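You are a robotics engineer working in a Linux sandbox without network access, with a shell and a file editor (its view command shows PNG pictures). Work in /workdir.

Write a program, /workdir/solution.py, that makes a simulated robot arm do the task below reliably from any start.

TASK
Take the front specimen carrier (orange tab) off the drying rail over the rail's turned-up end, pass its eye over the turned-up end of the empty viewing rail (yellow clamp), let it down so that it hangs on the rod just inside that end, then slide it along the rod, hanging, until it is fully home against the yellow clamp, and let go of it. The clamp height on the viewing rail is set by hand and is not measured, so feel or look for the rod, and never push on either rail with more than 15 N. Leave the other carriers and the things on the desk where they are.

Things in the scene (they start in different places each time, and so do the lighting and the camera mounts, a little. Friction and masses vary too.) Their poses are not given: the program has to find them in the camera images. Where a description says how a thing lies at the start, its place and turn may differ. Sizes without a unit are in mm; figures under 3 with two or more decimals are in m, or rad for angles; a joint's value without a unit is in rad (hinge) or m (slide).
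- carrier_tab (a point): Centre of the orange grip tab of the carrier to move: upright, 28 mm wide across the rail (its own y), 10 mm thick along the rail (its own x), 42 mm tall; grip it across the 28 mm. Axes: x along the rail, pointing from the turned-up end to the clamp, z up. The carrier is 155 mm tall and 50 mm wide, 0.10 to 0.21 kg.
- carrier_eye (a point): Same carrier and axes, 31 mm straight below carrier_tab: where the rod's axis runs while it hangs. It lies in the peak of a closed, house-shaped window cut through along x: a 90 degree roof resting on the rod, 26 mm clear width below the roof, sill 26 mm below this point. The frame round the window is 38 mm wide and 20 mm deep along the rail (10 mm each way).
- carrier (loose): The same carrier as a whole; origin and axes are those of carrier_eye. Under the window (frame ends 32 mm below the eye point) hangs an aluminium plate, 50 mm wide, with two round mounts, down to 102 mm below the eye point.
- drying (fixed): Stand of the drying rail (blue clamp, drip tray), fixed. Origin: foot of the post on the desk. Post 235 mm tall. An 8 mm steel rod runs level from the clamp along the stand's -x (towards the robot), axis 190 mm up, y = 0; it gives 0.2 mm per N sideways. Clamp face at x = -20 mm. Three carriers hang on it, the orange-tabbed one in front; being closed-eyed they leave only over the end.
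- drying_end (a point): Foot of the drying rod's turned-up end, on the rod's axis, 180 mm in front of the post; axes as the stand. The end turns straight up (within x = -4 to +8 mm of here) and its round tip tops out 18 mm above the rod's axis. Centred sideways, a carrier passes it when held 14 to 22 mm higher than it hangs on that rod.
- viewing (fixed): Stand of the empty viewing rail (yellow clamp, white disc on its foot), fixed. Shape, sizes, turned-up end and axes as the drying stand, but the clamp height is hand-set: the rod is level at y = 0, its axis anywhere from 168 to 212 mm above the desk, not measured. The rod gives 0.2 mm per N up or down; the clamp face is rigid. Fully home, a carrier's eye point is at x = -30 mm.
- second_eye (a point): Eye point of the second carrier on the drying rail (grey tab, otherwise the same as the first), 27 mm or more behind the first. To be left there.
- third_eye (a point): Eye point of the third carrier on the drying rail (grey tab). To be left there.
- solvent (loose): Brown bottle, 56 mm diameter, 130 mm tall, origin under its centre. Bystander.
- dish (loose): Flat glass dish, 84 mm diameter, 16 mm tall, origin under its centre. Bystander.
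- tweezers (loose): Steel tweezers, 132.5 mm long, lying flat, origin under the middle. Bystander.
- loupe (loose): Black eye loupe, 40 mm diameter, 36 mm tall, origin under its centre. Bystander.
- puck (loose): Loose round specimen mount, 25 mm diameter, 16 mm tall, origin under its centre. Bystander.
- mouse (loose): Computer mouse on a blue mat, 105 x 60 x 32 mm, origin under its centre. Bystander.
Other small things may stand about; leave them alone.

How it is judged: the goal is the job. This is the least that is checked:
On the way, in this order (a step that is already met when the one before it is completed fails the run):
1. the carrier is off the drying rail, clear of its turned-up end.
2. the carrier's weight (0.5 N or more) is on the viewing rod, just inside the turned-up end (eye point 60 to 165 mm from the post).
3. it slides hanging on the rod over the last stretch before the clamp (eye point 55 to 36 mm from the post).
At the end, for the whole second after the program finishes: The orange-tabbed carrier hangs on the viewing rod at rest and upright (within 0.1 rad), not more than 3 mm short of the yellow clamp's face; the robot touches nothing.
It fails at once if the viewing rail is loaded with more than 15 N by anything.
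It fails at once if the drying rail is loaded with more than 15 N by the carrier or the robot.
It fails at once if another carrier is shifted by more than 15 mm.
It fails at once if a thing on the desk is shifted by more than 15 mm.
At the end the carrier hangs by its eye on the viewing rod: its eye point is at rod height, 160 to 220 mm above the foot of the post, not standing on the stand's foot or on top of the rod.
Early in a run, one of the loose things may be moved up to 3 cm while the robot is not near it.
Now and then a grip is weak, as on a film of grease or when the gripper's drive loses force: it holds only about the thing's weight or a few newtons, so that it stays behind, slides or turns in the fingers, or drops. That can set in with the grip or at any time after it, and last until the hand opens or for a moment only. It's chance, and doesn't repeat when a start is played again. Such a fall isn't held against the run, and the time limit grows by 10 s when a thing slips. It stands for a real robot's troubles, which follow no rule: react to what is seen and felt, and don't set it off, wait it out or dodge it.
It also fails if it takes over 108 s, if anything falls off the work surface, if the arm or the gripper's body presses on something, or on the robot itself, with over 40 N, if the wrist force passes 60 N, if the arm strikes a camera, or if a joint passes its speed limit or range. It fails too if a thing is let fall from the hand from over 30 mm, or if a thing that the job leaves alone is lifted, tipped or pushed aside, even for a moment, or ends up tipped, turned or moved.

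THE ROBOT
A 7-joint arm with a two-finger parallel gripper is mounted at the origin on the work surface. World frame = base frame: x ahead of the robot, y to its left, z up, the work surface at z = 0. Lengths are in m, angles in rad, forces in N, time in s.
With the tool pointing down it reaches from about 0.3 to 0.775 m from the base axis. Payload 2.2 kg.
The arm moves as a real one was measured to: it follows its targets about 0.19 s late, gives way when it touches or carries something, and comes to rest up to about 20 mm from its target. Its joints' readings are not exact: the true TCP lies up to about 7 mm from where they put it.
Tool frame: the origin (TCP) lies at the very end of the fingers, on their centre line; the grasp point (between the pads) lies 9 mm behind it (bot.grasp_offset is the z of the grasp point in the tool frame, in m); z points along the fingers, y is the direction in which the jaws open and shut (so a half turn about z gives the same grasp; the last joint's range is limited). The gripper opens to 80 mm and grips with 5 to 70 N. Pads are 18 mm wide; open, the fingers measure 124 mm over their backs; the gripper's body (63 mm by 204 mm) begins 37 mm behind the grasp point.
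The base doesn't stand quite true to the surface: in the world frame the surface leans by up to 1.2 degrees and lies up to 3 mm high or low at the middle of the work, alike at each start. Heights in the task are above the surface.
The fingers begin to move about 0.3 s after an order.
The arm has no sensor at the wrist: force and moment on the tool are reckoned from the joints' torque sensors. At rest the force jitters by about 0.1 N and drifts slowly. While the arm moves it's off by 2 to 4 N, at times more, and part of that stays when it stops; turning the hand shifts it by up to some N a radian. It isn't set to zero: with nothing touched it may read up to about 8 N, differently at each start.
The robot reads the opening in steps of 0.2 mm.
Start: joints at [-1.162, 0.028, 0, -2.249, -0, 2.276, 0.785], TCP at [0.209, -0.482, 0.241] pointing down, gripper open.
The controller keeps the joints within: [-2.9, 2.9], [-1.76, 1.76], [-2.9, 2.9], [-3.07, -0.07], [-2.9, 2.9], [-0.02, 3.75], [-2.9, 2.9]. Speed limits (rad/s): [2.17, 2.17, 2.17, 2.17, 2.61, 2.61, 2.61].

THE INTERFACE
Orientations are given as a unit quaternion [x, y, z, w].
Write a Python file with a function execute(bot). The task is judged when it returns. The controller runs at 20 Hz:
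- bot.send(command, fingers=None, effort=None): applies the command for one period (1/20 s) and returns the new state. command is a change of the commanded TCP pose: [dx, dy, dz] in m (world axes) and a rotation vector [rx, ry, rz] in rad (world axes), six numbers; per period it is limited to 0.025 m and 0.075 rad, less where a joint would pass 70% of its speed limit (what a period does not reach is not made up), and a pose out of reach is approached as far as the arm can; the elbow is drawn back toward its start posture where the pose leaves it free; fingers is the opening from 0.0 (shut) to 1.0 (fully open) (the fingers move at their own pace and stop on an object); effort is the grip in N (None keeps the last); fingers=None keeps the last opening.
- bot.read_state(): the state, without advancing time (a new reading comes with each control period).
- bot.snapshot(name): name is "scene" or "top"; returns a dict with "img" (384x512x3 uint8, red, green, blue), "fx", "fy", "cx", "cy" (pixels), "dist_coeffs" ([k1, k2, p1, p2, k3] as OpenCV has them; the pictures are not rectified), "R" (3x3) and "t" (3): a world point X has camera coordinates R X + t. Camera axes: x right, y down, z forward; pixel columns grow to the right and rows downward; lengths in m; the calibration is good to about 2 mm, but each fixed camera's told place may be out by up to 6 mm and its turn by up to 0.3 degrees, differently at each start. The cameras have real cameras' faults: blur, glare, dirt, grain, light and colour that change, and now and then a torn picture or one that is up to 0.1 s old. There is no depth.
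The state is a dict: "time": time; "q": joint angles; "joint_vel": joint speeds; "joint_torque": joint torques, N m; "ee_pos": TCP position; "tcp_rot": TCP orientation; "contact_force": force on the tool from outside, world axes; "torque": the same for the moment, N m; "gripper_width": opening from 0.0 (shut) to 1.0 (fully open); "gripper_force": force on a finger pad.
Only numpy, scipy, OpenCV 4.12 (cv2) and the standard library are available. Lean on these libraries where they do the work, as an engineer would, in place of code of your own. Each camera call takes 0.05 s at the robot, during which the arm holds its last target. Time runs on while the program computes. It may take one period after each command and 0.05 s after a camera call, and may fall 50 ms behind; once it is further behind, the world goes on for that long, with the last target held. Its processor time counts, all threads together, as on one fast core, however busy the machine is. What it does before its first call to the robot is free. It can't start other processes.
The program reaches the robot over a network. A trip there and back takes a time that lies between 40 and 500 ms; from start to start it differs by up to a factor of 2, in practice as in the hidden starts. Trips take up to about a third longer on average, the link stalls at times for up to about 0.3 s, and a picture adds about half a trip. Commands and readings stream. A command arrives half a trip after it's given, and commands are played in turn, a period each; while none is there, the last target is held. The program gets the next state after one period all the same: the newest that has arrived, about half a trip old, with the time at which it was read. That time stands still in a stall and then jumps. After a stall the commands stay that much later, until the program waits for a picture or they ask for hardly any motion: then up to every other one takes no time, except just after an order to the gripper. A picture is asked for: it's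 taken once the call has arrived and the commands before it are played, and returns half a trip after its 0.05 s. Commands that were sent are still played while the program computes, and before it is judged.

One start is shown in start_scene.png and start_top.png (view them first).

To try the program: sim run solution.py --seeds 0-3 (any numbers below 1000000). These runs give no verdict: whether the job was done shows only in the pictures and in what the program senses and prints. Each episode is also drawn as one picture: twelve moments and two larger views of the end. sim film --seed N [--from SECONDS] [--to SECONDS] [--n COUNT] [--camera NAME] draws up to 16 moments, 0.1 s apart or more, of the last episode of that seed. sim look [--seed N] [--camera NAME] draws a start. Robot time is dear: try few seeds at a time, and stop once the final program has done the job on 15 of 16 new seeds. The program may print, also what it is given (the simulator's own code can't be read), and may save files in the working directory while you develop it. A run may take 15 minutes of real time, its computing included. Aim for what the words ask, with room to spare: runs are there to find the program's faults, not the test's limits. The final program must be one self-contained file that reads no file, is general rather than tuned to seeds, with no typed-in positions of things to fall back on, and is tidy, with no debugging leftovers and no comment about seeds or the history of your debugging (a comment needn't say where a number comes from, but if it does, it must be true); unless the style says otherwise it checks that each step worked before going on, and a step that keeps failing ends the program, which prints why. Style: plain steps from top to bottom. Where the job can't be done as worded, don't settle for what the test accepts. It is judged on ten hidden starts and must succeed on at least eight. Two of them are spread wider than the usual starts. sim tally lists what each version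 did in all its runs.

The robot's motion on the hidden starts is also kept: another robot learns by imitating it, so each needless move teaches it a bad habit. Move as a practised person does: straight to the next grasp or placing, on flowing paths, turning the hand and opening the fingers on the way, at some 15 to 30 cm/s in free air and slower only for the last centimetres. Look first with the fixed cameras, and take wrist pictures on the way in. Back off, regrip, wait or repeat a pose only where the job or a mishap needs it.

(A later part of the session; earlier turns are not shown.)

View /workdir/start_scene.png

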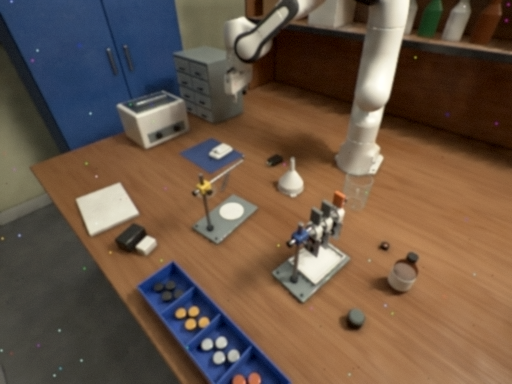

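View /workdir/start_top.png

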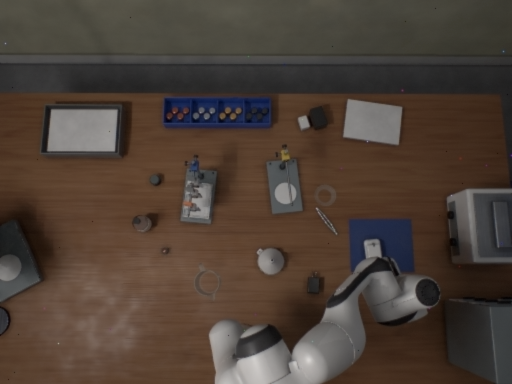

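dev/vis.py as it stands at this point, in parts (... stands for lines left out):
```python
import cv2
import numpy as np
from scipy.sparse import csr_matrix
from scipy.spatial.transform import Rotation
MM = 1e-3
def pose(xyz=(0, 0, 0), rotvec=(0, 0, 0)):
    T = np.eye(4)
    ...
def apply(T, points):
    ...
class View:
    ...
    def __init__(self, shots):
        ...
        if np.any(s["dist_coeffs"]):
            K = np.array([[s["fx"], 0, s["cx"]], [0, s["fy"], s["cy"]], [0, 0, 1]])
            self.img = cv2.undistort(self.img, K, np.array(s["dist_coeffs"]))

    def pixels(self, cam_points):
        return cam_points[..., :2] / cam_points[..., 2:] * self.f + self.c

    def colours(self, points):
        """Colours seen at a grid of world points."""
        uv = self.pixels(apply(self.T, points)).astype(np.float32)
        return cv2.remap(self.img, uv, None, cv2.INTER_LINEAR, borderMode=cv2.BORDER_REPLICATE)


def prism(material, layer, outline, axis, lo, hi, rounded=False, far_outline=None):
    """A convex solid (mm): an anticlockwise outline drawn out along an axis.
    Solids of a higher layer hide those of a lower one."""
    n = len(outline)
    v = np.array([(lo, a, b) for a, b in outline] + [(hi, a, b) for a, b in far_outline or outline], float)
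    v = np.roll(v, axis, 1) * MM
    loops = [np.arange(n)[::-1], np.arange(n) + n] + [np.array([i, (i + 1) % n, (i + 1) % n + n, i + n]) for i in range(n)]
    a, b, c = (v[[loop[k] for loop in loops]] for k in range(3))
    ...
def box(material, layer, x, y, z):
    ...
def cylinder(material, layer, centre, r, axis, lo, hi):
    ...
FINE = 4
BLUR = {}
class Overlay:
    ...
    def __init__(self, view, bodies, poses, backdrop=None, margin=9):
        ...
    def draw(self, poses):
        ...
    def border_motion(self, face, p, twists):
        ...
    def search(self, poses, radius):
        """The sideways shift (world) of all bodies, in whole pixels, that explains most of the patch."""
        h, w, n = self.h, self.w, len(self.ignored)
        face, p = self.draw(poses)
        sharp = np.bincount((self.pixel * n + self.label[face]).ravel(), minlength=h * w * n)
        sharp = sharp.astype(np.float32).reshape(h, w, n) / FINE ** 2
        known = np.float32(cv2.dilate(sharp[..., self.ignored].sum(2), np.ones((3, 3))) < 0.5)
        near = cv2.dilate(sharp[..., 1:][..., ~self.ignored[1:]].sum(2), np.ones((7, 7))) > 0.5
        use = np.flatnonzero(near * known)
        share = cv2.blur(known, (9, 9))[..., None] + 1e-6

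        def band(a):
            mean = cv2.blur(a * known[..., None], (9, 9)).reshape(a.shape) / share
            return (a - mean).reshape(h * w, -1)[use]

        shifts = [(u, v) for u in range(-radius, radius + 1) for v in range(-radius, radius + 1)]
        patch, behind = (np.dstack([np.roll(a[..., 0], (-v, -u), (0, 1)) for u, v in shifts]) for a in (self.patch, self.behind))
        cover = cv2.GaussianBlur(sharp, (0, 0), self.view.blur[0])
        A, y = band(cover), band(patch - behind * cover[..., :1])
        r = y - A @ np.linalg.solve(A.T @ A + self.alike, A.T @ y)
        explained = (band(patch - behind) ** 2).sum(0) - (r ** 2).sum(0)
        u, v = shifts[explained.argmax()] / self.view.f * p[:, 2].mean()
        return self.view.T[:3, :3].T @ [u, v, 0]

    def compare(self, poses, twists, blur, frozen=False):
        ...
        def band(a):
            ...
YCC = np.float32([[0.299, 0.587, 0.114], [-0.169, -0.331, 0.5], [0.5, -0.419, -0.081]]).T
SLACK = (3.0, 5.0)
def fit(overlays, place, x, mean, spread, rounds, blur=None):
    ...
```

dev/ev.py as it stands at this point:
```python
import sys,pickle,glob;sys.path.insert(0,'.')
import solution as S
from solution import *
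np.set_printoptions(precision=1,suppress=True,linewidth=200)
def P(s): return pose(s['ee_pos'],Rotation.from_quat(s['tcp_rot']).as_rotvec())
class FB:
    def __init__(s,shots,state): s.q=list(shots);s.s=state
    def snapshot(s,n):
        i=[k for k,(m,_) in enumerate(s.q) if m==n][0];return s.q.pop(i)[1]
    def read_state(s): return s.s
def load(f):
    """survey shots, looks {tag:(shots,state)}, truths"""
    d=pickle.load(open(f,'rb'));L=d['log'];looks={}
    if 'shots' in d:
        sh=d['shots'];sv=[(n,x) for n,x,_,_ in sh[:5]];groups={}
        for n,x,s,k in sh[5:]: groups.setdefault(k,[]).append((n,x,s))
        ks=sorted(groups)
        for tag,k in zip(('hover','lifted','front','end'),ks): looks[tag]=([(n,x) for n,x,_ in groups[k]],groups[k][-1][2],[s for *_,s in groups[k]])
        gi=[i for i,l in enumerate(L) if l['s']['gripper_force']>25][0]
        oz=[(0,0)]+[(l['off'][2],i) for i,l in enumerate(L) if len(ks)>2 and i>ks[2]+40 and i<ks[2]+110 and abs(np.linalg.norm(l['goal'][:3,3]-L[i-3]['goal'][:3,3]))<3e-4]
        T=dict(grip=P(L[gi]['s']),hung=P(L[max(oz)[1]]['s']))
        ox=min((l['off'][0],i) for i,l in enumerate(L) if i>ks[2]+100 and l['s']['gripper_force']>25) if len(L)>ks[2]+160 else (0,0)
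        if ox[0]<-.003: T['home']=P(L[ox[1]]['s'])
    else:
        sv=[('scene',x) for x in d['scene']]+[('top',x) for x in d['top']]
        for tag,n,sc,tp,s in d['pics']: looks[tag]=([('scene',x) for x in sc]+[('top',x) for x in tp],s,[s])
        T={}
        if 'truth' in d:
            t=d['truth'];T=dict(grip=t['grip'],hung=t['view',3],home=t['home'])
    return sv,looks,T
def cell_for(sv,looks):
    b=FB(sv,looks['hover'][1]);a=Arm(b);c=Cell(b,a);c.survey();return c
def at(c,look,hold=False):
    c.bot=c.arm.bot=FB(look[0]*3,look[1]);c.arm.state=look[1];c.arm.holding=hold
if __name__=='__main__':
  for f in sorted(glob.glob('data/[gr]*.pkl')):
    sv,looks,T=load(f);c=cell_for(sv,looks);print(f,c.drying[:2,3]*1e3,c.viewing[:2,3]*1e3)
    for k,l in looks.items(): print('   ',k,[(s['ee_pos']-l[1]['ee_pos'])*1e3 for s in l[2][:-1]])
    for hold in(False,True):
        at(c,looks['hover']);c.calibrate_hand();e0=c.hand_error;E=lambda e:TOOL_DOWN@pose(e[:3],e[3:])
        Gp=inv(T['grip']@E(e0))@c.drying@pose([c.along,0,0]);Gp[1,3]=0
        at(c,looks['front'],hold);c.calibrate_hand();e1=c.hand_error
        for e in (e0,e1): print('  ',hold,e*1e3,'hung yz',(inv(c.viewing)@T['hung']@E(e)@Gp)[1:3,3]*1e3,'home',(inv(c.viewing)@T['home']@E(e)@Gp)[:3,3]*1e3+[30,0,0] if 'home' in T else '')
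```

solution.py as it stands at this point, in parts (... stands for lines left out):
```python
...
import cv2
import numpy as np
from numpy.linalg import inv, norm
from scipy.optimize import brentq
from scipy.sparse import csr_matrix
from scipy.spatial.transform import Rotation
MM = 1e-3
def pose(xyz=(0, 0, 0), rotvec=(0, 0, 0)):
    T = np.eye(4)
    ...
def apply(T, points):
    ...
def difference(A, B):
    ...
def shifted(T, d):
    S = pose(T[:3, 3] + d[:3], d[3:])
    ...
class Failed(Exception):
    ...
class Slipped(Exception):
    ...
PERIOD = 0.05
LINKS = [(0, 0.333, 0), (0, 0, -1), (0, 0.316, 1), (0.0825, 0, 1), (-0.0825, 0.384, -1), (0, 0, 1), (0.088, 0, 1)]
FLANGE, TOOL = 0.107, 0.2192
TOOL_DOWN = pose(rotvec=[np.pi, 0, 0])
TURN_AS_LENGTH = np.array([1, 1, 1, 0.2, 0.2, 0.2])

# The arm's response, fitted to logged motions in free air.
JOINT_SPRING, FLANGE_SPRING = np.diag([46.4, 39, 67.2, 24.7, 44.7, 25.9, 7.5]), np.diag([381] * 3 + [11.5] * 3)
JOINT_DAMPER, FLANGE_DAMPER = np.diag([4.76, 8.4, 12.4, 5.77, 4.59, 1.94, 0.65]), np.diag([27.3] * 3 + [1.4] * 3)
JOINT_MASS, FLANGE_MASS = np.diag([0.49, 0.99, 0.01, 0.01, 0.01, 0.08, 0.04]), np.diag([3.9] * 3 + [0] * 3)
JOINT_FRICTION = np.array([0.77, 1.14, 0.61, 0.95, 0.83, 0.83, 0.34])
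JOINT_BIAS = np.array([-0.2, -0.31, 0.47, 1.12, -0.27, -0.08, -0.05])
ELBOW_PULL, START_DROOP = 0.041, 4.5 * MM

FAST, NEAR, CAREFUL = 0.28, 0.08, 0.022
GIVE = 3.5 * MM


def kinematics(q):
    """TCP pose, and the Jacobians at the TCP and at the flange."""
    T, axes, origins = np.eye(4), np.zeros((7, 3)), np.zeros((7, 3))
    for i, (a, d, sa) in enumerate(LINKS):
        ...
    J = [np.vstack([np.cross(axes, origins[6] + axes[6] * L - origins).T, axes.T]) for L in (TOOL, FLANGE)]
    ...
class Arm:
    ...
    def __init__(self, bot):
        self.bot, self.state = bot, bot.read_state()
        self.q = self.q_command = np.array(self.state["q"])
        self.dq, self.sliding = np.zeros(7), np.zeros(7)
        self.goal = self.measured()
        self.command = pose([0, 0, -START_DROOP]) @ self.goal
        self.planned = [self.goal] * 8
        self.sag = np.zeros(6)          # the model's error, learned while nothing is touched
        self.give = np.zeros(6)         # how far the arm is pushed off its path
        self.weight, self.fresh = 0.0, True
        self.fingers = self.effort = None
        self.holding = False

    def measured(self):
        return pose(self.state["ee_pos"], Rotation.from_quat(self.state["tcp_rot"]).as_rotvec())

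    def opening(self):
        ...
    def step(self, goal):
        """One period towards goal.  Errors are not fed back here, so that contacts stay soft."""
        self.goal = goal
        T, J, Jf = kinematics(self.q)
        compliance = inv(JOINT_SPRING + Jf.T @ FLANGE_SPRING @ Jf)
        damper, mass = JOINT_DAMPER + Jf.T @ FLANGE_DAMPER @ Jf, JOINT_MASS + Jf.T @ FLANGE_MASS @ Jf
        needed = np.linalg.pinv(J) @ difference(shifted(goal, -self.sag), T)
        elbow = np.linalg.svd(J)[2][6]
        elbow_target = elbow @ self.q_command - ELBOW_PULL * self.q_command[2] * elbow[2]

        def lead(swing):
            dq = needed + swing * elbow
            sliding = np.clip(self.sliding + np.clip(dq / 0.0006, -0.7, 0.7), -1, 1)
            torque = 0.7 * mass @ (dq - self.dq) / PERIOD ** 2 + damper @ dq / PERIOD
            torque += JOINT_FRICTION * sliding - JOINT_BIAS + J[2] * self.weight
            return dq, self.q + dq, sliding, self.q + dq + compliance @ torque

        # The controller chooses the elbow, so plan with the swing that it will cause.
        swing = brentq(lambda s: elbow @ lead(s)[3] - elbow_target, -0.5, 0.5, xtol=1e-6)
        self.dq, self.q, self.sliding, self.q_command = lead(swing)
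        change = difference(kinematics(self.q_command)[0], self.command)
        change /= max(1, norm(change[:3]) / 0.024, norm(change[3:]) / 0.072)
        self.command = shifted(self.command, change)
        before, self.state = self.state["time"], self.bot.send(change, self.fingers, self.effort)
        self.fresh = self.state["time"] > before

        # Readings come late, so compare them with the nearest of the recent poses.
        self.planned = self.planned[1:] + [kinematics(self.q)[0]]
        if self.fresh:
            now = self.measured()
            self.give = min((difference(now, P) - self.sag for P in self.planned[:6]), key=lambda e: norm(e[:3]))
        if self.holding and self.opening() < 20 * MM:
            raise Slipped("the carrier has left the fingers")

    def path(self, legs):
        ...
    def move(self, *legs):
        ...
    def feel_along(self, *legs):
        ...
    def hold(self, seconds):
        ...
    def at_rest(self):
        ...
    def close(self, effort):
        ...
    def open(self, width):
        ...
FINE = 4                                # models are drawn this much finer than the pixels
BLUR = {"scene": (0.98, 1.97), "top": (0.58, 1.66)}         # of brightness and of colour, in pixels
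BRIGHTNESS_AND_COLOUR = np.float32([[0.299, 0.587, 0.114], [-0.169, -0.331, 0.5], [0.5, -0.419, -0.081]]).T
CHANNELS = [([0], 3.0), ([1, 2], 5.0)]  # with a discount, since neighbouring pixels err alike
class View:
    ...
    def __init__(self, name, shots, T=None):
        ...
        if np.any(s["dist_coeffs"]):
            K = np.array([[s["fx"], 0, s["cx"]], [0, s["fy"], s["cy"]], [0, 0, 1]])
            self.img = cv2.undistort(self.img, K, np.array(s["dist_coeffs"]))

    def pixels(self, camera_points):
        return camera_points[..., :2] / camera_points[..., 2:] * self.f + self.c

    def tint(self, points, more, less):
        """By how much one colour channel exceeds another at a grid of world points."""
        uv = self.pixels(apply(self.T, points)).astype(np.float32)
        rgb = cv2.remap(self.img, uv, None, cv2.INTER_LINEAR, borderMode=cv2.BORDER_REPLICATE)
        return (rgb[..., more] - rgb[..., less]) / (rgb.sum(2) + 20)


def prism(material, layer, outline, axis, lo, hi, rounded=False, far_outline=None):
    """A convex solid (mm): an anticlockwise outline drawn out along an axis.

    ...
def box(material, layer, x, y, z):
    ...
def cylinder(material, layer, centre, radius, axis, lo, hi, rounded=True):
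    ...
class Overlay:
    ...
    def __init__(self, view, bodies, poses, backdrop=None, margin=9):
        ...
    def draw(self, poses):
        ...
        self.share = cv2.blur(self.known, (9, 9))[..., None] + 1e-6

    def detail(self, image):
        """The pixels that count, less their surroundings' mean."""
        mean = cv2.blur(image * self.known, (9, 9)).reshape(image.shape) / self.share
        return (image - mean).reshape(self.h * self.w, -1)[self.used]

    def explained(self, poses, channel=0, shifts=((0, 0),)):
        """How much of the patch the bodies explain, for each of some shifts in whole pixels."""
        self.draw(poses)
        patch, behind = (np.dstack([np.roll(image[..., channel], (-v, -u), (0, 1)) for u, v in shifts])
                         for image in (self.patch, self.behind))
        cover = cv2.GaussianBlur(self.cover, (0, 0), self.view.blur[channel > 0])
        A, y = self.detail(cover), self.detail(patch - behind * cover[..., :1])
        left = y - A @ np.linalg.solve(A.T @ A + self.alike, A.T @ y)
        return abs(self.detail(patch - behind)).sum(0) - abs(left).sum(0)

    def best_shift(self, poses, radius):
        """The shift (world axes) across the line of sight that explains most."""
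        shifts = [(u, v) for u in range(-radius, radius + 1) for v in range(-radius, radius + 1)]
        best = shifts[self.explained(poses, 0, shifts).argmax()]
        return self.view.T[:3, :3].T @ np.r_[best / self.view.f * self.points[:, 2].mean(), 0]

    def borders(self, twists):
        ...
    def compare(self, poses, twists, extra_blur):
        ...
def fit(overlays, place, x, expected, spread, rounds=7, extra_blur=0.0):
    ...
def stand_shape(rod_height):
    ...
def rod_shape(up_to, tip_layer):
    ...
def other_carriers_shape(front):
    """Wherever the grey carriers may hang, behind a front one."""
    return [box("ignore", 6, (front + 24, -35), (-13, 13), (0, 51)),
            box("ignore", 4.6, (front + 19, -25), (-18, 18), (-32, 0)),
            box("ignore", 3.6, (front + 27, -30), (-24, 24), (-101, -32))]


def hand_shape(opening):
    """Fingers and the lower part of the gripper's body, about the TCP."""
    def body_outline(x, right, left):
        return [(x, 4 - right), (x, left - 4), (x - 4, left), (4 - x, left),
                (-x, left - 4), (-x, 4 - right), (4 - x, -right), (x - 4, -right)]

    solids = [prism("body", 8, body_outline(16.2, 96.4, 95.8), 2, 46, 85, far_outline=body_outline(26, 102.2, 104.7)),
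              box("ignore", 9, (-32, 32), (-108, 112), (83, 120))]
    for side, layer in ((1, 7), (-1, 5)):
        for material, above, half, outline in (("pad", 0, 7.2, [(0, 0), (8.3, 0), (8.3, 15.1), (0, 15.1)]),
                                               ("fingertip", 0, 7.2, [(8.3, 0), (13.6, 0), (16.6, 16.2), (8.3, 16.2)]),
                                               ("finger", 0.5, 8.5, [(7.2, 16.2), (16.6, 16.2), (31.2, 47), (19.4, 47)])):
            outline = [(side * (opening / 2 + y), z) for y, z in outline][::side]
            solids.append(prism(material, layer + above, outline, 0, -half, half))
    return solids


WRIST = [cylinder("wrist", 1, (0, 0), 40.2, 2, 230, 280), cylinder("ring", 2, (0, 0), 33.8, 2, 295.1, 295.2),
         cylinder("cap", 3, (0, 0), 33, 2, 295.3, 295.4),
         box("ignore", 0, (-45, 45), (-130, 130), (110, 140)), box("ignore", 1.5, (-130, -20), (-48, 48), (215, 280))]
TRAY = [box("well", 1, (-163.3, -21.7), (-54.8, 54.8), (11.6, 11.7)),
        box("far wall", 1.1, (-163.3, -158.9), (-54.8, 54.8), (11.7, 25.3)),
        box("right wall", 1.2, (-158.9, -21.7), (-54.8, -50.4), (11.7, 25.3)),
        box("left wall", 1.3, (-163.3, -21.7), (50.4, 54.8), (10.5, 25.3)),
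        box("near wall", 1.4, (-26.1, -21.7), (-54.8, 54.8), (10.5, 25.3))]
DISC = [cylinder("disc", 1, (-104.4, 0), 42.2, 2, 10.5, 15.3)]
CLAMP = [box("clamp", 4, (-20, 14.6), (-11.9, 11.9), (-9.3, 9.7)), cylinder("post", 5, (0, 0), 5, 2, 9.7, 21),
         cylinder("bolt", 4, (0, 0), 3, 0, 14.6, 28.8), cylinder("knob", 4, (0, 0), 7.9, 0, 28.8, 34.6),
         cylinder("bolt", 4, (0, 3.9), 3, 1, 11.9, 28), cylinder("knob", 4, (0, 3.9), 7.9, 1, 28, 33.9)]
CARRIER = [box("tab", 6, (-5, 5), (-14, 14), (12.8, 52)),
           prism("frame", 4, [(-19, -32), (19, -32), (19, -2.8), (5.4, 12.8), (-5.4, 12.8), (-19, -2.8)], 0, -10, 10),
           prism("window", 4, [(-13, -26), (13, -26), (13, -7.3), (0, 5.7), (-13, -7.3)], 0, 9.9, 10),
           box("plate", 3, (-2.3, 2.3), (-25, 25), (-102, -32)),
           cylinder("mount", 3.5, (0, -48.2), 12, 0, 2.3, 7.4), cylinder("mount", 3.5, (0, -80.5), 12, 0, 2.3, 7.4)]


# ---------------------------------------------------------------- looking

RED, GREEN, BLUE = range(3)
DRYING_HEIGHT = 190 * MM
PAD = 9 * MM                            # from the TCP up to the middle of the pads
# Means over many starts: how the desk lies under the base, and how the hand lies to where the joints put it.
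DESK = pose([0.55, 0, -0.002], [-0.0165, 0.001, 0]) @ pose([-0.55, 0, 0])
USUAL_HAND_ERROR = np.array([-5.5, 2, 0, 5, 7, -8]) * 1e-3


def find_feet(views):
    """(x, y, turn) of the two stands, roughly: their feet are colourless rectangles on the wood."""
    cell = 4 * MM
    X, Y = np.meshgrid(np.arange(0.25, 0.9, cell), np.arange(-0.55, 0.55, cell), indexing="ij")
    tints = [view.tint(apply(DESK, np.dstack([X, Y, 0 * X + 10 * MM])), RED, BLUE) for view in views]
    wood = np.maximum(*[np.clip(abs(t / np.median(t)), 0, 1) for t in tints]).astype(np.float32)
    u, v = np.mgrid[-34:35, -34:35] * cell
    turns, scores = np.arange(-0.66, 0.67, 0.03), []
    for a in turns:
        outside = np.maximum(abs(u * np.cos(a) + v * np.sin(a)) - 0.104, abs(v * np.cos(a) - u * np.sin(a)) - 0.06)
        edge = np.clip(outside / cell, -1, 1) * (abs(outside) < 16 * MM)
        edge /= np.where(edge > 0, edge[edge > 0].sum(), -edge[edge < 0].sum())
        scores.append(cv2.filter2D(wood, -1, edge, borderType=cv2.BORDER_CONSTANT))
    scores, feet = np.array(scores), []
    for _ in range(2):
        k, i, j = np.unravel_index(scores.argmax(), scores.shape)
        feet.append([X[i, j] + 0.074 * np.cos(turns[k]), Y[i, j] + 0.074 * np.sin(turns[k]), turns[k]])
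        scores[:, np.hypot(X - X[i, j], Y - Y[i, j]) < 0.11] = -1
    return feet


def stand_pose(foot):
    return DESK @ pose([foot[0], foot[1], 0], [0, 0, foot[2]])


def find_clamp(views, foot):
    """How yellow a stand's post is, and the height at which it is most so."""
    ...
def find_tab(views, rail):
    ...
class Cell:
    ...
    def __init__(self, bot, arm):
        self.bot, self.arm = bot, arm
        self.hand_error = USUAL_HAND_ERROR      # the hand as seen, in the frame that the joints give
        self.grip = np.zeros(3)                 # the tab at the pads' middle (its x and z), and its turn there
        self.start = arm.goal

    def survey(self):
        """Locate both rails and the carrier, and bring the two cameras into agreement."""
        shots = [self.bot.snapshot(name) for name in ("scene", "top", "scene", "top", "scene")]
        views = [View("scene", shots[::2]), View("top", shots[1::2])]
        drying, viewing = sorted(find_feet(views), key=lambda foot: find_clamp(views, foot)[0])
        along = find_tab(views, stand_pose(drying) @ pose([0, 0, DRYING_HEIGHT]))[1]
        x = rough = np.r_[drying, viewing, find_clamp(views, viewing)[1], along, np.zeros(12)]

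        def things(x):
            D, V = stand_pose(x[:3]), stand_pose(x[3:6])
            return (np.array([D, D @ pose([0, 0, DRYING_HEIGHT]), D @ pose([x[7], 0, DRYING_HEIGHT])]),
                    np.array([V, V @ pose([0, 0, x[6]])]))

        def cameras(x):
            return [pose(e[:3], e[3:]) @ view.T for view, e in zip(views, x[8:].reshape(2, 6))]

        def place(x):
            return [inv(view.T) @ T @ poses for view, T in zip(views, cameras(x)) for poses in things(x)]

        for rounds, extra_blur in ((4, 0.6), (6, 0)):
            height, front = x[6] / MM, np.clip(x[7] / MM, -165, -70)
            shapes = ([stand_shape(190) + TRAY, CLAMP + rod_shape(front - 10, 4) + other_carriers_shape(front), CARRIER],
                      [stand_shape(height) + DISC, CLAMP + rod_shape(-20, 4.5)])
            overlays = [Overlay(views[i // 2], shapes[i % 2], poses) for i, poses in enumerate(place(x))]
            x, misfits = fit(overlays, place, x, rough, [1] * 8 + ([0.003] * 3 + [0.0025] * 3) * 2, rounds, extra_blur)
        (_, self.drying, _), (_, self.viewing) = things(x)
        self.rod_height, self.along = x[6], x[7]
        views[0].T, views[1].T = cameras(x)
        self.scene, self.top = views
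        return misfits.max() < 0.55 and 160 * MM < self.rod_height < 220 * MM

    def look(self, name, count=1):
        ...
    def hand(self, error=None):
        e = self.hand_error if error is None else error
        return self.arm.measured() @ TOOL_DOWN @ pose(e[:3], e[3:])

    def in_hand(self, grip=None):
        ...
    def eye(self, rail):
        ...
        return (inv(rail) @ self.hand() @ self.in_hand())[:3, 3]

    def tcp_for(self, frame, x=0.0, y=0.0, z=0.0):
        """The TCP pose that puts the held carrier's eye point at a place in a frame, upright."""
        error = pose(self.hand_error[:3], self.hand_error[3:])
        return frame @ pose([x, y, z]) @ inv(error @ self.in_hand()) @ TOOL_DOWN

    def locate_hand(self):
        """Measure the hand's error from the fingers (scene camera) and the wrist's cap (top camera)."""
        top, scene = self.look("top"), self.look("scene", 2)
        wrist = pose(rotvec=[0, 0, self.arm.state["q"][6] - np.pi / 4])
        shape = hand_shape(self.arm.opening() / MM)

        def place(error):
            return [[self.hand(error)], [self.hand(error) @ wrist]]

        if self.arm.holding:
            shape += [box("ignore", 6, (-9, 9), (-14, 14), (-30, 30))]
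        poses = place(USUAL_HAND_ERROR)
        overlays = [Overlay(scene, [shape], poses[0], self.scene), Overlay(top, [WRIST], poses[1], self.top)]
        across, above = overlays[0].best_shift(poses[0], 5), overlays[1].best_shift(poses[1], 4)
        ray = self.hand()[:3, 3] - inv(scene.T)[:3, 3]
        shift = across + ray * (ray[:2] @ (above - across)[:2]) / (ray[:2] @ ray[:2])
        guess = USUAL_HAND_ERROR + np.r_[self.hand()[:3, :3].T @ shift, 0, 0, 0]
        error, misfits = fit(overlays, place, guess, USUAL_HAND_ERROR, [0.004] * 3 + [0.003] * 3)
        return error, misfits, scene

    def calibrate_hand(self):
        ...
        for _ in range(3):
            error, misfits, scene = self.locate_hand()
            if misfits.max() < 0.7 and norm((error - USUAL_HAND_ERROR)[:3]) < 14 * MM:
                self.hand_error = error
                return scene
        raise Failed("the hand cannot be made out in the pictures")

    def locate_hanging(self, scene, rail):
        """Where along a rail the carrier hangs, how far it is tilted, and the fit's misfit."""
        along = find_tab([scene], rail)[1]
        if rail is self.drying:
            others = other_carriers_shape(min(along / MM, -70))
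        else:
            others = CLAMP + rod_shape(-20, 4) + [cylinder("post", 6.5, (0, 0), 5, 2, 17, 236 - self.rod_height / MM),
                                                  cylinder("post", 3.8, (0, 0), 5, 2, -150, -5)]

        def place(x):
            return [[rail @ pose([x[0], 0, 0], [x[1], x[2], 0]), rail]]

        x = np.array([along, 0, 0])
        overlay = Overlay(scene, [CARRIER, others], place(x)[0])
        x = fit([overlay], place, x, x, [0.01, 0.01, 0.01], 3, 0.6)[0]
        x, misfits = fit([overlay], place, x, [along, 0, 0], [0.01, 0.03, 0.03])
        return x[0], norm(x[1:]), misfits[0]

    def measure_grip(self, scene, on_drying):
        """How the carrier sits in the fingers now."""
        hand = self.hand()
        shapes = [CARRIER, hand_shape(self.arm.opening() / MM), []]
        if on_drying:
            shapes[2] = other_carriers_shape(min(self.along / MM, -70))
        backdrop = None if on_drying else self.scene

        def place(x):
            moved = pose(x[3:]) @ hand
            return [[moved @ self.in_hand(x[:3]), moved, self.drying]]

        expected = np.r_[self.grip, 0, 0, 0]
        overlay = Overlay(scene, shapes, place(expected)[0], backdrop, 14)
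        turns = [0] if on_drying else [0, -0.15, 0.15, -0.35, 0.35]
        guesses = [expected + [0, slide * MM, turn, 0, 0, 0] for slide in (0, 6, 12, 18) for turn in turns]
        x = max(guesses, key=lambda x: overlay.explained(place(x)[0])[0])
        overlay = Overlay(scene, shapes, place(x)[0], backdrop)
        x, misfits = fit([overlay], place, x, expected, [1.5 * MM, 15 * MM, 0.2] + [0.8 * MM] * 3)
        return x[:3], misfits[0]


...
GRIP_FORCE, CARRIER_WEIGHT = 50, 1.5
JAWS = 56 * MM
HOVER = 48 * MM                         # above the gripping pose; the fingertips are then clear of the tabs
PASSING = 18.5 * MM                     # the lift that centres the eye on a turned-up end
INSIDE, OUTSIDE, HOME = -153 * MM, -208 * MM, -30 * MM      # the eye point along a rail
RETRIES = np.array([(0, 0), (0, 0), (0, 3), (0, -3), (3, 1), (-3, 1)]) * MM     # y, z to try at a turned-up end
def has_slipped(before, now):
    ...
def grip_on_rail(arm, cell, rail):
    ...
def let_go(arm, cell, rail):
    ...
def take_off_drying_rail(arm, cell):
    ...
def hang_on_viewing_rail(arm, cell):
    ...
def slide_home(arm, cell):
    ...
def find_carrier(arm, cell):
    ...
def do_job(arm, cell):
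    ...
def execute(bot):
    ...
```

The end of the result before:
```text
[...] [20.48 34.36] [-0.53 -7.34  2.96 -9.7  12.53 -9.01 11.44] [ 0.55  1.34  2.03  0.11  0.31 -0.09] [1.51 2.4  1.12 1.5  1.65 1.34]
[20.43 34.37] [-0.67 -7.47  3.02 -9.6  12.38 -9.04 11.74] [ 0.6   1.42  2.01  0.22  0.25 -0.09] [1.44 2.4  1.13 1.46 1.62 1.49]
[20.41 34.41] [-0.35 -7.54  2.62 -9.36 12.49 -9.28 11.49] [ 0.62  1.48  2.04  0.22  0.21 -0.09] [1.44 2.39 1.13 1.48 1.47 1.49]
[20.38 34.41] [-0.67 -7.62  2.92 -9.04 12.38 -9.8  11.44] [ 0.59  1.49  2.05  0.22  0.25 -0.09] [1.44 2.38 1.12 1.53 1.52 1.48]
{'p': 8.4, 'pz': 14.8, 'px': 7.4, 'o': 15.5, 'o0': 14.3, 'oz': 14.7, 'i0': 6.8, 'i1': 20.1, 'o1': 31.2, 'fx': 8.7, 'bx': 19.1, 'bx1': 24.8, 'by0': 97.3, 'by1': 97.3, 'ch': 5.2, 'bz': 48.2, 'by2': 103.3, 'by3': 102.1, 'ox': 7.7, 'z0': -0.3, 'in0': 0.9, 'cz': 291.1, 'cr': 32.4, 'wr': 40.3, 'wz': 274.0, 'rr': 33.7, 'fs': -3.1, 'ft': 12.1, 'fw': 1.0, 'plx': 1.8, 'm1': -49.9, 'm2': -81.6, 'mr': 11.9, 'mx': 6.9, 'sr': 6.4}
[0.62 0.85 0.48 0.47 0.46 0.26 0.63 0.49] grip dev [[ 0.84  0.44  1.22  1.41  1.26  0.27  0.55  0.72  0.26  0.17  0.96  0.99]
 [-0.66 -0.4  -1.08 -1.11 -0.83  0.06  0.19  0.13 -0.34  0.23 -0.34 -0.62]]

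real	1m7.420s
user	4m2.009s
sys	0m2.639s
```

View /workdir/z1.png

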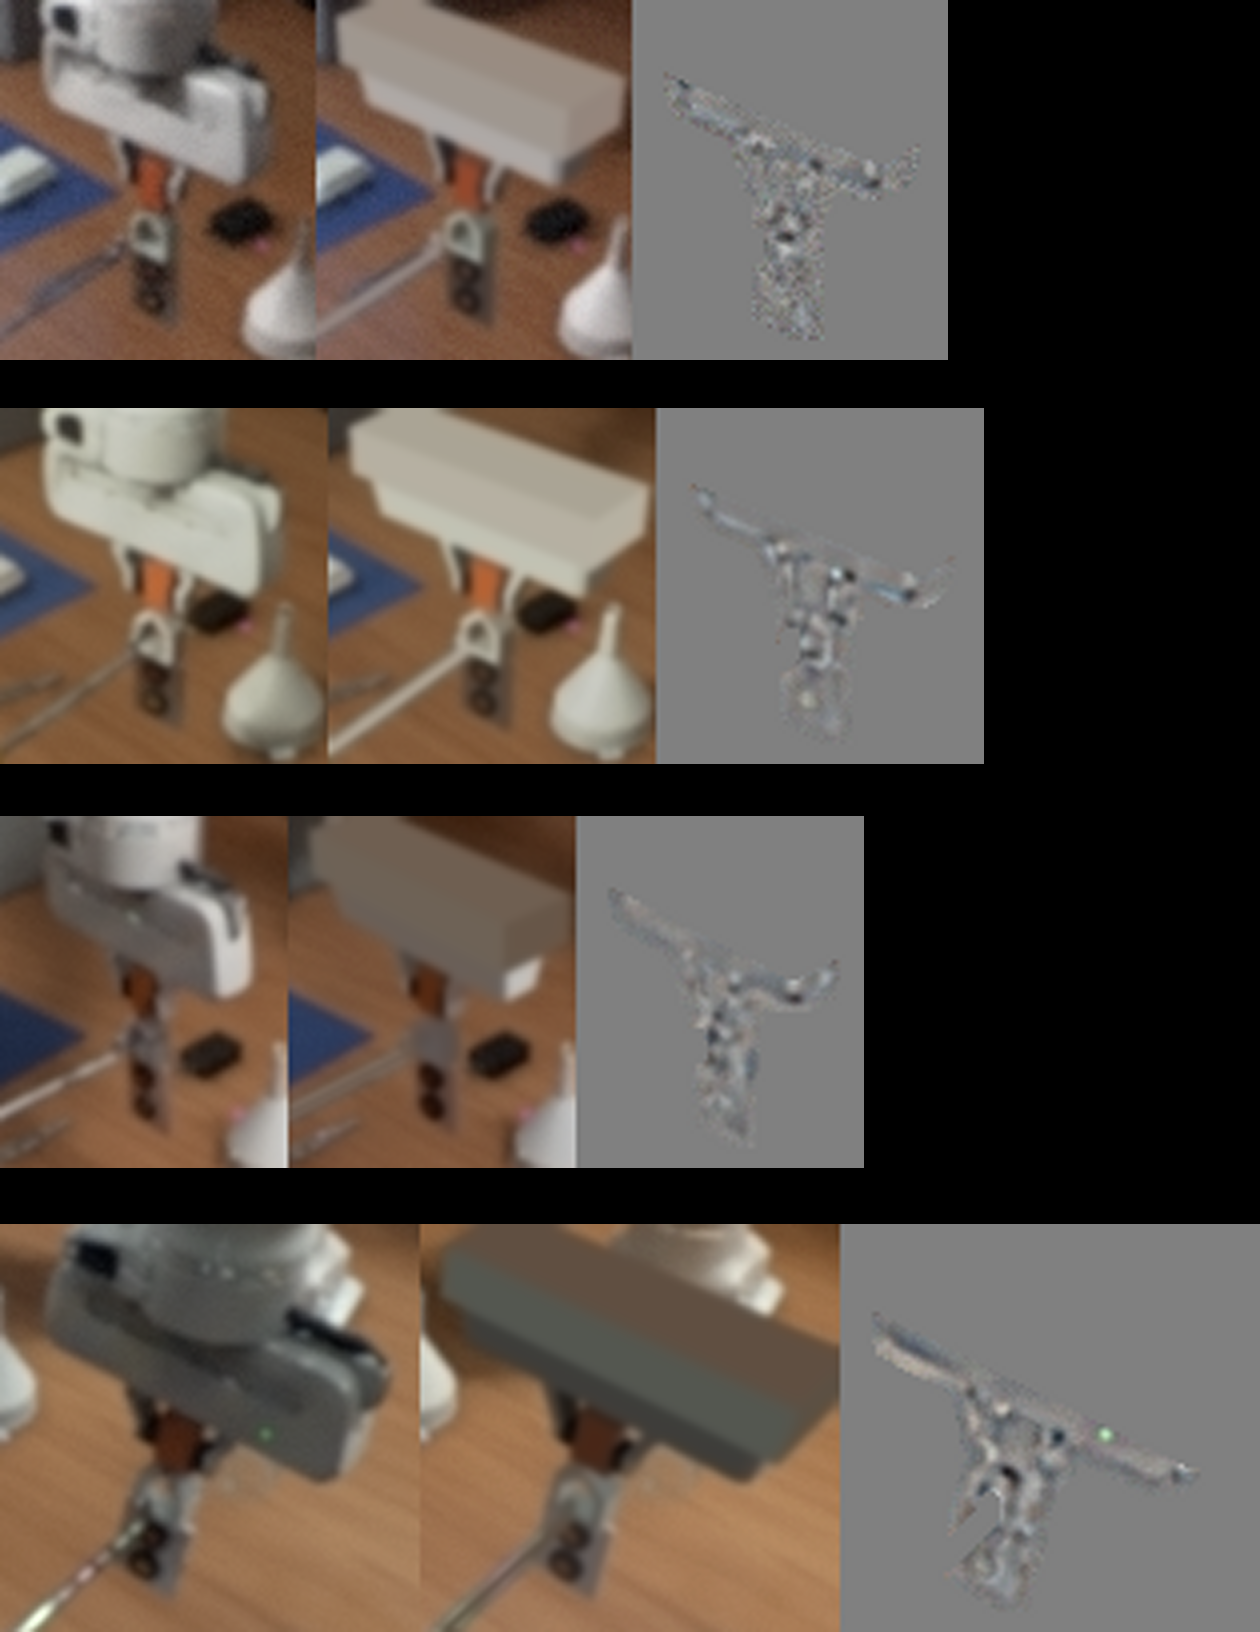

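```bash
cd /workdir; python3 - <<'E'
s=open('solution.py').read()
def rep(a,b):
    global s
    assert s.count(a)>=1,a
    s=s.replace(a,b)
def cut(a,b,new):
    global s
    i=s.index(a);j=s.index(b,i) if b else len(s);s=s[:i]+new+s[j:]
rep("ELBOW_PULL, START_DROOP = 0.041, 4.5 * MM\n","""ELBOW_PULL, START_DROOP = 0.041, 4.5 * MM
# The joints' true angles less their readings, fitted to pictures of the hand.
JOINT_ERROR = np.array([-0.7, -7.6, 2.9, -9.0, 12.4, -9.8, 11.4]) * 1e-3
""")
rep("""        self.goal = self.measured()
        self.command = pose([0, 0, -START_DROOP]) @ self.goal
""","""        self.goal = self.measured()
        self.command = pose([0, 0, -START_DROOP]) @ kinematics(self.q)[0]
""")
rep('return pose(self.state["ee_pos"], Rotation.from_quat(self.state["tcp_rot"]).as_rotvec())','return kinematics(self.state["q"] + JOINT_ERROR)[0]')
rep("T, J, Jf = kinematics(self.q)","T, J, Jf = kinematics(self.q + JOINT_ERROR)")
rep("[kinematics(self.q)[0]]\n        if self.fresh","[kinematics(self.q + JOINT_ERROR)[0]]\n        if self.fresh")
cut("def hand_shape(","TRAY =",'''def mirrored(outline, side):
    return [(side * y, z) for y, z in outline][::side]


def hand_shape(opening):
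    """Fingers and the lower part of the gripper's body, about the TCP."""
    def outline(x, y):
        return [(x, 5 - y), (x, y - 5), (x - 5, y), (5 - x, y), (-x, y - 5), (-x, 5 - y), (5 - x, -y), (x - 5, -y)]

    solids = [prism("body", 8, outline(19.1, 97.3), 2, 48.2, 85, far_outline=outline(24.8, 102.7)),
              box("ignore", 9, (-32, 32), (-108, 112), (83, 120))]
    for material, above, half, corners in (("pad", 0, 7.4, [(0.9, -0.3), (8.4, -0.3), (8.4, 14.8), (0.9, 14.8)]),
                                           ("tip", 0, 7.7, [(8.4, -0.3), (14.3, -0.3), (15.5, 14.7), (8.4, 14.7)]),
                                           ("finger", 0.5, 8.7, [(6.8, 14.7), (15.5, 14.7), (31.2, 47), (20.1, 47)])):
        for side, layer in ((1, 7), (-1, 5)):
            solids.append(prism(material, layer + above, mirrored(np.add(corners, (opening / 2, 0)), side), 0, -half, half))
    return solids


WRIST = [cylinder("wrist", 1, (0, 0), 40.3, 2, 230, 274), cylinder("ring", 2, (0, 0), 33.7, 2, 290.8, 290.9),
         cylinder("cap", 3, (0, 0), 32.4, 2, 291, 291.1),
         box("ignore", 0, (-45, 45), (-130, 130), (110, 140)), box("ignore", 1.5, (-130, -20), (-48, 48), (215, 280))]
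''')
cut("CARRIER = [","\n\n# ----",'''FRAME_SIDE = [(13, -26), (19, -26), (19, -3.1), (13, -7.3)]
FRAME_ROOF = [(13, -7.3), (19, -3.1), (1, 12.1), (0, 12.1), (0, 5.7)]
CARRIER = [box("tab", 6, (-5, 5), (-14, 14), (12.1, 52)), box("frame", 4, (-10, 10), (-19, 19), (-32, -26)),
           *[prism("frame", 4.1, mirrored(FRAME_SIDE, side), 0, -10, 10) for side in (1, -1)],
           *[prism("frame", 4.2, mirrored(FRAME_ROOF, side), 0, -10, 10) for side in (1, -1)],
           box("plate", 3, (-1.8, 1.8), (-25, 25), (-102, -32)),
           *[cylinder("mount", 3.5, (0, z), 11.9, 0, 1.8, 6.9) for z in (-49.9, -81.6)],
           *[cylinder("specimen", 3.6, (0, z), 6.4, 0, 6.9, 7) for z in (-49.9, -81.6)]]
IGNORED_ROD = [box("ignore", 6.5, (-183, -20), (-3, 3), (-3, 3)), box("ignore", 6.5, (-183, -176), (-3, 3), (0, 17))]
''')
cut("# Means over many starts","def find_feet",'''# How the desk lies under the base: the mean over pictures of many starts.
DESK = pose([0.55, 0, -0.002], [-0.0165, 0.001, 0]) @ pose([-0.55, 0, 0])


''')
cut("def find_feet","def stand_pose",'''CELL = 4 * MM
DESK_X, DESK_Y = np.meshgrid(np.arange(0.15, 0.9, CELL), np.arange(-0.55, 0.55, CELL), indexing="ij")
DESK_POINTS = apply(DESK, np.dstack([DESK_X, DESK_Y, 0 * DESK_X + 10 * MM]))


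def find_rectangles(desk_map, length, width, turns, count):
    """(x, y, turn) of the rectangles that are darkest against their surroundings in a map of the desk."""
    u, v = np.mgrid[-34:35, -34:35] * CELL
    scores, found = [], []
    for c, s in zip(np.cos(turns), np.sin(turns)):
        outside = np.maximum(abs(u * c + v * s) - length / 2, abs(v * c - u * s) - width / 2)
        edge = np.clip(outside / CELL, -1, 1) * (abs(outside) < 16 * MM)
        edge /= np.where(edge > 0, edge[edge > 0].sum(), -edge[edge < 0].sum())
        scores.append(cv2.filter2D(np.float32(desk_map), -1, edge, borderType=cv2.BORDER_CONSTANT))
    scores = np.array(scores)
    for _ in range(count):
        k, i, j = np.unravel_index(scores.argmax(), scores.shape)
        found.append((DESK_X[i, j], DESK_Y[i, j], turns[k]))
        scores[:, np.hypot(DESK_X - DESK_X[i, j], DESK_Y - DESK_Y[i, j]) < 0.9 * width] = -np.inf
    return found


def woodness(view, points):
    """1 where the desk's wood is seen, 0 on colourless things."""
    return np.clip(abs(view.tint(points, RED, BLUE) / np.median(view.tint(DESK_POINTS, RED, BLUE))), 0, 1)


def find_feet(views):
    """(x, y, turn) of the two stands, roughly: their feet are colourless rectangles on the wood."""
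    wood = np.maximum(*[woodness(view, DESK_POINTS) for view in views])
    feet = find_rectangles(wood, 208 * MM, 120 * MM, np.arange(-0.66, 0.67, 0.03), 2)
    return [(x + 74 * MM * np.cos(turn), y + 74 * MM * np.sin(turn), turn) for x, y, turn in feet]


''')
rep('''    def tint(self, points, more, less):
        """By how much one colour channel exceeds another at a grid of world points."""
        uv = self.pixels(apply(self.T, points)).astype(np.float32)
        rgb = cv2.remap(self.img, uv, None, cv2.INTER_LINEAR, borderMode=cv2.BORDER_REPLICATE)
''','''    def colours(self, points):
        """The colours seen at a grid of world points."""
        uv = self.pixels(apply(self.T, points)).astype(np.float32)
        return cv2.remap(self.img, uv, None, cv2.INTER_LINEAR, borderMode=cv2.BORDER_REPLICATE)

    def tint(self, points, more, less):
        """By how much one colour channel exceeds another there."""
        rgb = self.colours(points)
''')
rep("        self.hand_error = USUAL_HAND_ERROR      # the hand as seen, in the frame that the joints give\n","        self.hand_error = np.zeros(6)           # the hand as the cameras see it, less as the joints give it\n")
rep("self.rod_height, self.along = x[6], x[7]","self.rod_height, self.along, self.first_along = x[6], x[7], x[7]")
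rep("""        e = self.hand_error if error is None else error
        return self.arm.measured() @ TOOL_DOWN @ pose(e[:3], e[3:])""","""        return shifted(self.arm.measured() @ TOOL_DOWN, self.hand_error if error is None else error)""")
rep("""        error = pose(self.hand_error[:3], self.hand_error[3:])
        return frame @ pose([x, y, z]) @ inv(error @ self.in_hand()) @ TOOL_DOWN""","""        return shifted(frame @ pose([x, y, z]) @ inv(self.in_hand()), -self.hand_error) @ TOOL_DOWN""")
cut("    def locate_hand(self)","    def locate_hanging",'''    def wrist(self, error):
        return self.hand(error) @ pose(rotvec=[0, 0, self.arm.state["q"][6] - np.pi / 4])

    def locate_hand(self):
        """Measure the empty hand's error from its fingers and the wrist's cap; return the scene camera's view."""
        def place(error):
            return [[self.hand(error)], [self.wrist(error)]]

        for _ in range(3):
            top, scene = self.look("top"), self.look("scene", 2)
            none = np.zeros(6)
            poses = place(none)
            overlays = [Overlay(scene, [hand_shape(self.arm.opening() / MM)], poses[0], self.scene),
                        Overlay(top, [WRIST], poses[1], self.top)]
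            across, above = overlays[0].best_shift(poses[0], 5), overlays[1].best_shift(poses[1], 4)
            ray = poses[0][0][:3, 3] - inv(scene.T)[:3, 3]
            shift = across + ray * (ray[:2] @ (above - across)[:2]) / (ray[:2] @ ray[:2])
            error, misfits = fit(overlays, place, np.r_[shift, 0, 0, 0], none, [3.5 * MM] * 3 + [0.002] * 3)
            if misfits.max() < 0.75 and norm(error[:3]) < 14 * MM:
                self.hand_error = error
                return scene
        raise Failed("the hand cannot be made out in the pictures")

''')
cut("    def measure_grip(","# ------",'''    def slip_on_drying_rail(self):
        """By how much the lifted carrier has stayed behind the hand."""
        scene, hand = self.look("scene"), self.hand()
        first = self.first_along / MM
        ignored = IGNORED_ROD + other_carriers_shape(min(first, -70))
        ignored += [box("ignore", 0, (first - 8, first + 8), (-22, 22), (-100, 50))]

        def place(x):
            return [[hand @ self.in_hand(self.grip + [x[0], x[1], 0]), hand, self.drying]]

        overlay = Overlay(scene, [CARRIER, hand_shape(self.arm.opening() / MM), ignored], place([0, 0])[0], self.scene, 14)
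        guess = max(([0, z * MM] for z in range(0, 20, 3)), key=lambda x: overlay.explained(place(x)[0])[0])
        return fit([overlay], place, guess, np.zeros(2), [1.5 * MM, 10 * MM], 4)[0][1]

    def locate_held(self, turns):
        """Measure hand and carrier before the viewing rail.  Tells whether it has shifted in the fingers."""
        top, scene = self.look("top"), self.look("scene", 2)
        shapes = [CARRIER, hand_shape(self.arm.opening() / MM), IGNORED_ROD]

        def place(x):
            return [[self.hand(x[:6]) @ self.in_hand(x[6:]), self.hand(x[:6]), self.viewing], [self.wrist(x[:6])]]

        def refine(x, grip_spread):
            overlays = [Overlay(scene, shapes, place(x)[0], self.scene), Overlay(top, [WRIST], place(x)[1], self.top)]
            return fit(overlays, place, x, before, [0.6 * MM, 1.2 * MM, 0.6 * MM] + [0.001] * 3 + grip_spread, 5)[0]

        before = np.r_[self.hand_error, self.grip]
        overlay = Overlay(scene, shapes, place(before)[0], self.scene, 12 + int(40 * max(turns)))
        guesses = [np.r_[before[:7], before[7] + slide * MM, turn] for slide in range(0, 25, 4) for turn in turns]
        x = refine(max(guesses, key=lambda x: overlay.explained(place(x)[0])[0]), [1 * MM, 10 * MM, 0.05 + max(turns)])
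        moved = abs(x[7] - before[7]) > 3 * MM or abs(x[8] - before[8]) > 0.06
        if moved:
            self.hand_error, self.grip = x[:6], x[6:]
        else:
            self.hand_error = refine(before, [0.7 * MM, 0.7 * MM, 0.01])[:6]
        return moved


''')
rep("def explained(self, poses, channel=0, shifts","def explained(self, poses, shifts");rep("image[..., channel]","image[..., 0]");rep("self.view.blur[channel > 0]","self.view.blur[0]");rep("self.explained(poses, 0, shifts)","self.explained(poses, shifts)")
rep("How much of the patch the bodies explain","How much of the patch's brightness the bodies explain")
open('solution.py','w').write(s)
s=open('dev/ev.py').read()
s=s.replace("T=dict(grip=P(L[gi]['s']),hung=P(L[max(oz)[1]]['s']))","T=dict(grip=L[gi]['s'],hung=L[max(oz)[1]]['s'],give=max(oz)[0])").replace("T['home']=P(L[ox[1]]['s'])","T['home']=L[ox[1]]['s']")
s=s.replace("t=d['truth'];T=dict(grip=t['grip'],hung=t['view',3],home=t['home'])","t=d['truth'];f=lambda M:min((l['s'] for l in L),key=lambda s:norm(s['ee_pos']-M[:3,3]));T=dict(grip=f(t['grip']),hung=f(t['view',3]),home=f(t['home']));T['give']=[l['off'][2] for l in L if l['s'] is T['hung']][0]")
s=s[:s.index("if __name__")];open('dev/ev.py','w').write(s)
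E
cat > dev/e3.py <<'E'
from ev import *
import multiprocessing as mp,time
cv2.setNumThreads(1)
_f=S.fit;FIT=[]
def ff(*a,**k):
    r=_f(*a,**k);FIT.append(r);return r
S.fit=ff
def run(f):
    sv,looks,T=load(f);c=cell_for(sv,looks);o=f[5:10]+' y%5.0f h %.0f mis %.2f'%(c.viewing[1,3]*1e3,c.rod_height*1e3,FIT[-1][1].max())
    def margin(views):
        pl=np.arange(-176,-27,2);pts=[[(x,y,z) for y in(-8,0,8) for z in(25,38,48)] for x in pl]
        t=np.mean([v.tint(apply(c.drying,np.array(pts)*MM),0,1) for v in views],(0,2));n=abs(pl-c.along*1e3)<14;return t[n].max()/t[~n].max()
    at(c,looks['hover']);sc=c.locate_hand();e0=c.hand_error;o+=' E %s %.2f or %.1f %.1f'%(e0[:3]*1e3,FIT[-1][1].max(),margin([c.scene,c.top]),margin([sc]))
    a=c.locate_hanging(sc,c.drying)[0];o+=' da %.1f'%((a-c.along)*1e3);c.along=a
    c.arm.state=T['grip'];p=apply(inv(c.drying)@c.hand(),[0,0,PAD]);c.grip=g=np.array([p[0]-c.along,p[2],0]);o+=' gy %.1f'%(p[1]*1e3)
    at(c,looks['lifted'],True);o+=' lift %.1f'%(c.slip_on_drying_rail()*1e3)
    if any(k in f for k in BAD): return o,None
    at(c,looks['front'],True);n=len(FIT);t=time.process_time();m=c.locate_held([0]);o+=' %s dg %s dE %s t%.1f'%(m,(FIT[n][0][6:]-g)*1e3,(c.hand_error-e0)[:3]*1e3,time.process_time()-t)
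    if '7880' in f: return o,None
    c.arm.state=T['hung'];h=c.eye(c.viewing)*1e3+[0,0,T['give']*300];o+=' hung %s'%h[1:]
    if 'home' in T: c.arm.state=T['home'];o+=' home %s'%(c.eye(c.viewing)*1e3+[30,0,0])
    return o,h[1:]
BAD=('7942','6761')
if __name__=='__main__':
    with mp.Pool(4) as p: R=p.map(run,sorted(glob.glob('data/[gr]*.pkl')))
    for o,_ in R: print(o)
    H=np.array([h for _,h in R if h is not None]);np.set_printoptions(precision=2);print(H.mean(0),H.std(0))
E
export OMP_NUM_THREADS=1 OPENBLAS_NUM_THREADS=1; python3 dev/e3.py
```

```text
g4634 y -114 h 183 mis 0.17 E [-2.6 -3.   1.8] 0.42 or 1.6 1.3 da -1.2 gy 0.8 lift -2.3 False dg [ 0.3 -0.9 -9.7] dE [0.4 1.8 1.5] t0.2 hung [ 0.5 -2.2] home [ 1.2  0.5 -1. ]
g5712 y  -12 h 211 mis 0.17 E [ 0.4 -0.4  2.4] 0.37 or 1.5 1.3 da -0.8 gy 0.2 lift -1.2 False dg [-0.1 -0.9 -4.9] dE [-0.4  0.8  1.2] t0.2 hung [ 0.3 -0.9] home [-0.1  0.6  0. ]
r0041 y  -69 h 197 mis 0.16 E [1.2 1.6 2.2] 0.37 or 1.4 1.3 da -0.1 gy 0.2 lift -0.9 False dg [ 1.1 -2.   0.9] dE [1.1 2.  0.9] t0.2 hung [-0.1 -2.3] home [ 1.2 -0.5 -1. ]
r1796 y  -75 h 189 mis 0.12 E [2.5 1.7 1.5] 0.33 or 1.5 1.1 da -0.3 gy -0.0 lift 0.3 False dg [ 1.2 -1.5  3. ] dE [ 1.2  2.1 -0.2] t0.2 hung [ 0.5 -2.9] home [ 6.8  0.4 -1. ]
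r2980 y   11 h 197 mis 0.17 E [ 0.4 -0.6  3. ] 0.31 or 1.5 1.2 da 0.6 gy -0.5 lift -1.3 False dg [ 1.1 -1.5 13. ] dE [-0.9  1.2  0.5] t0.2 hung [ 0.4 -2.5] home [ 1.7  0.3 -1.2]
r3919 y  217 h 185 mis 0.12 E [-0.3  5.3  1.1] 0.25 or 1.6 1.3 da 0.1 gy -0.5 lift -0.8 False dg [  0.6  -0.4 -11.7] dE [0.2 0.5 0.8] t0.3 hung [-0. -1.] home [1.1 0.1 0.1]
r4075 y -169 h 187 mis 0.13 E [0.3 3.7 2.8] 0.49 or 1.7 1.4 da -0.2 gy -0.3 lift 2.1 False dg [ 1.1  0.9 -1.7] dE [0.1 1.5 0.8] t0.2 hung [-0.7 -2.1] home [0.4 0.4 1.9]
r5564 y -187 h 183 mis 0.17 E [-0.3  1.5  0.9] 0.42 or 1.9 1.5 da 0.1 gy -0.0 lift 0.7 False dg [ 1.5  0.7 -8.5] dE [-0.1  1.3  0.9] t0.2 hung [0.1 0.2] home [1.7 0.3 1.6]
r6062 y  -97 h 171 mis 0.09 E [ 3.5 -0.7  4.2] 0.19 or 1.3 1.1 da -0.1 gy -0.1 lift 0.3 False dg [ -0.   -0.9 -21.6] dE [0.4 1.  0.3] t0.2 hung [-0.3 -3.1]
r6761 y   12 h 192 mis 0.14 E [-0.1  2.6  1.2] 0.48 or 1.5 1.1 da -3.4 gy -0.5 lift 16.5
r7880 y  189 h 192 mis 0.14 E [-1.   1.   1.3] 0.35 or 1.9 1.6 da 0.1 gy -0.3 lift -0.5 False dg [ 1.   1.  -5.2] dE [ 1.4 -1.2  0.4] t0.3
r7942 y  145 h 178 mis 0.13 E [ 1.4  2.9 -0.5] 0.51 or 2.1 1.3 da 0.0 gy 0.8 lift -0.1
r8878 y   81 h 171 mis 0.25 E [ 3.5 -0.1  1.1] 0.51 or 2.4 2.0 da 0.3 gy 0.4 lift -0.6 False dg [ 0.8 -1.7  4.5] dE [-0.9 -1.1  0.7] t0.2 hung [ 0.  -2.1] home [ 0.7  0.  -1. ]
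r8887 y  -98 h 187 mis 0.14 E [ 0.4 -3.9  2.7] 0.27 or 1.5 1.3 da 0.0 gy -0.2 lift -0.5 False dg [ 0.8 -1.7  2.5] dE [1.8 1.7 0.6] t0.2 hung [ 0.3 -2.4] home [ 1.9 -0.3 -1.2]
[ 0.1  -1.94] [0.34 0.93]
```

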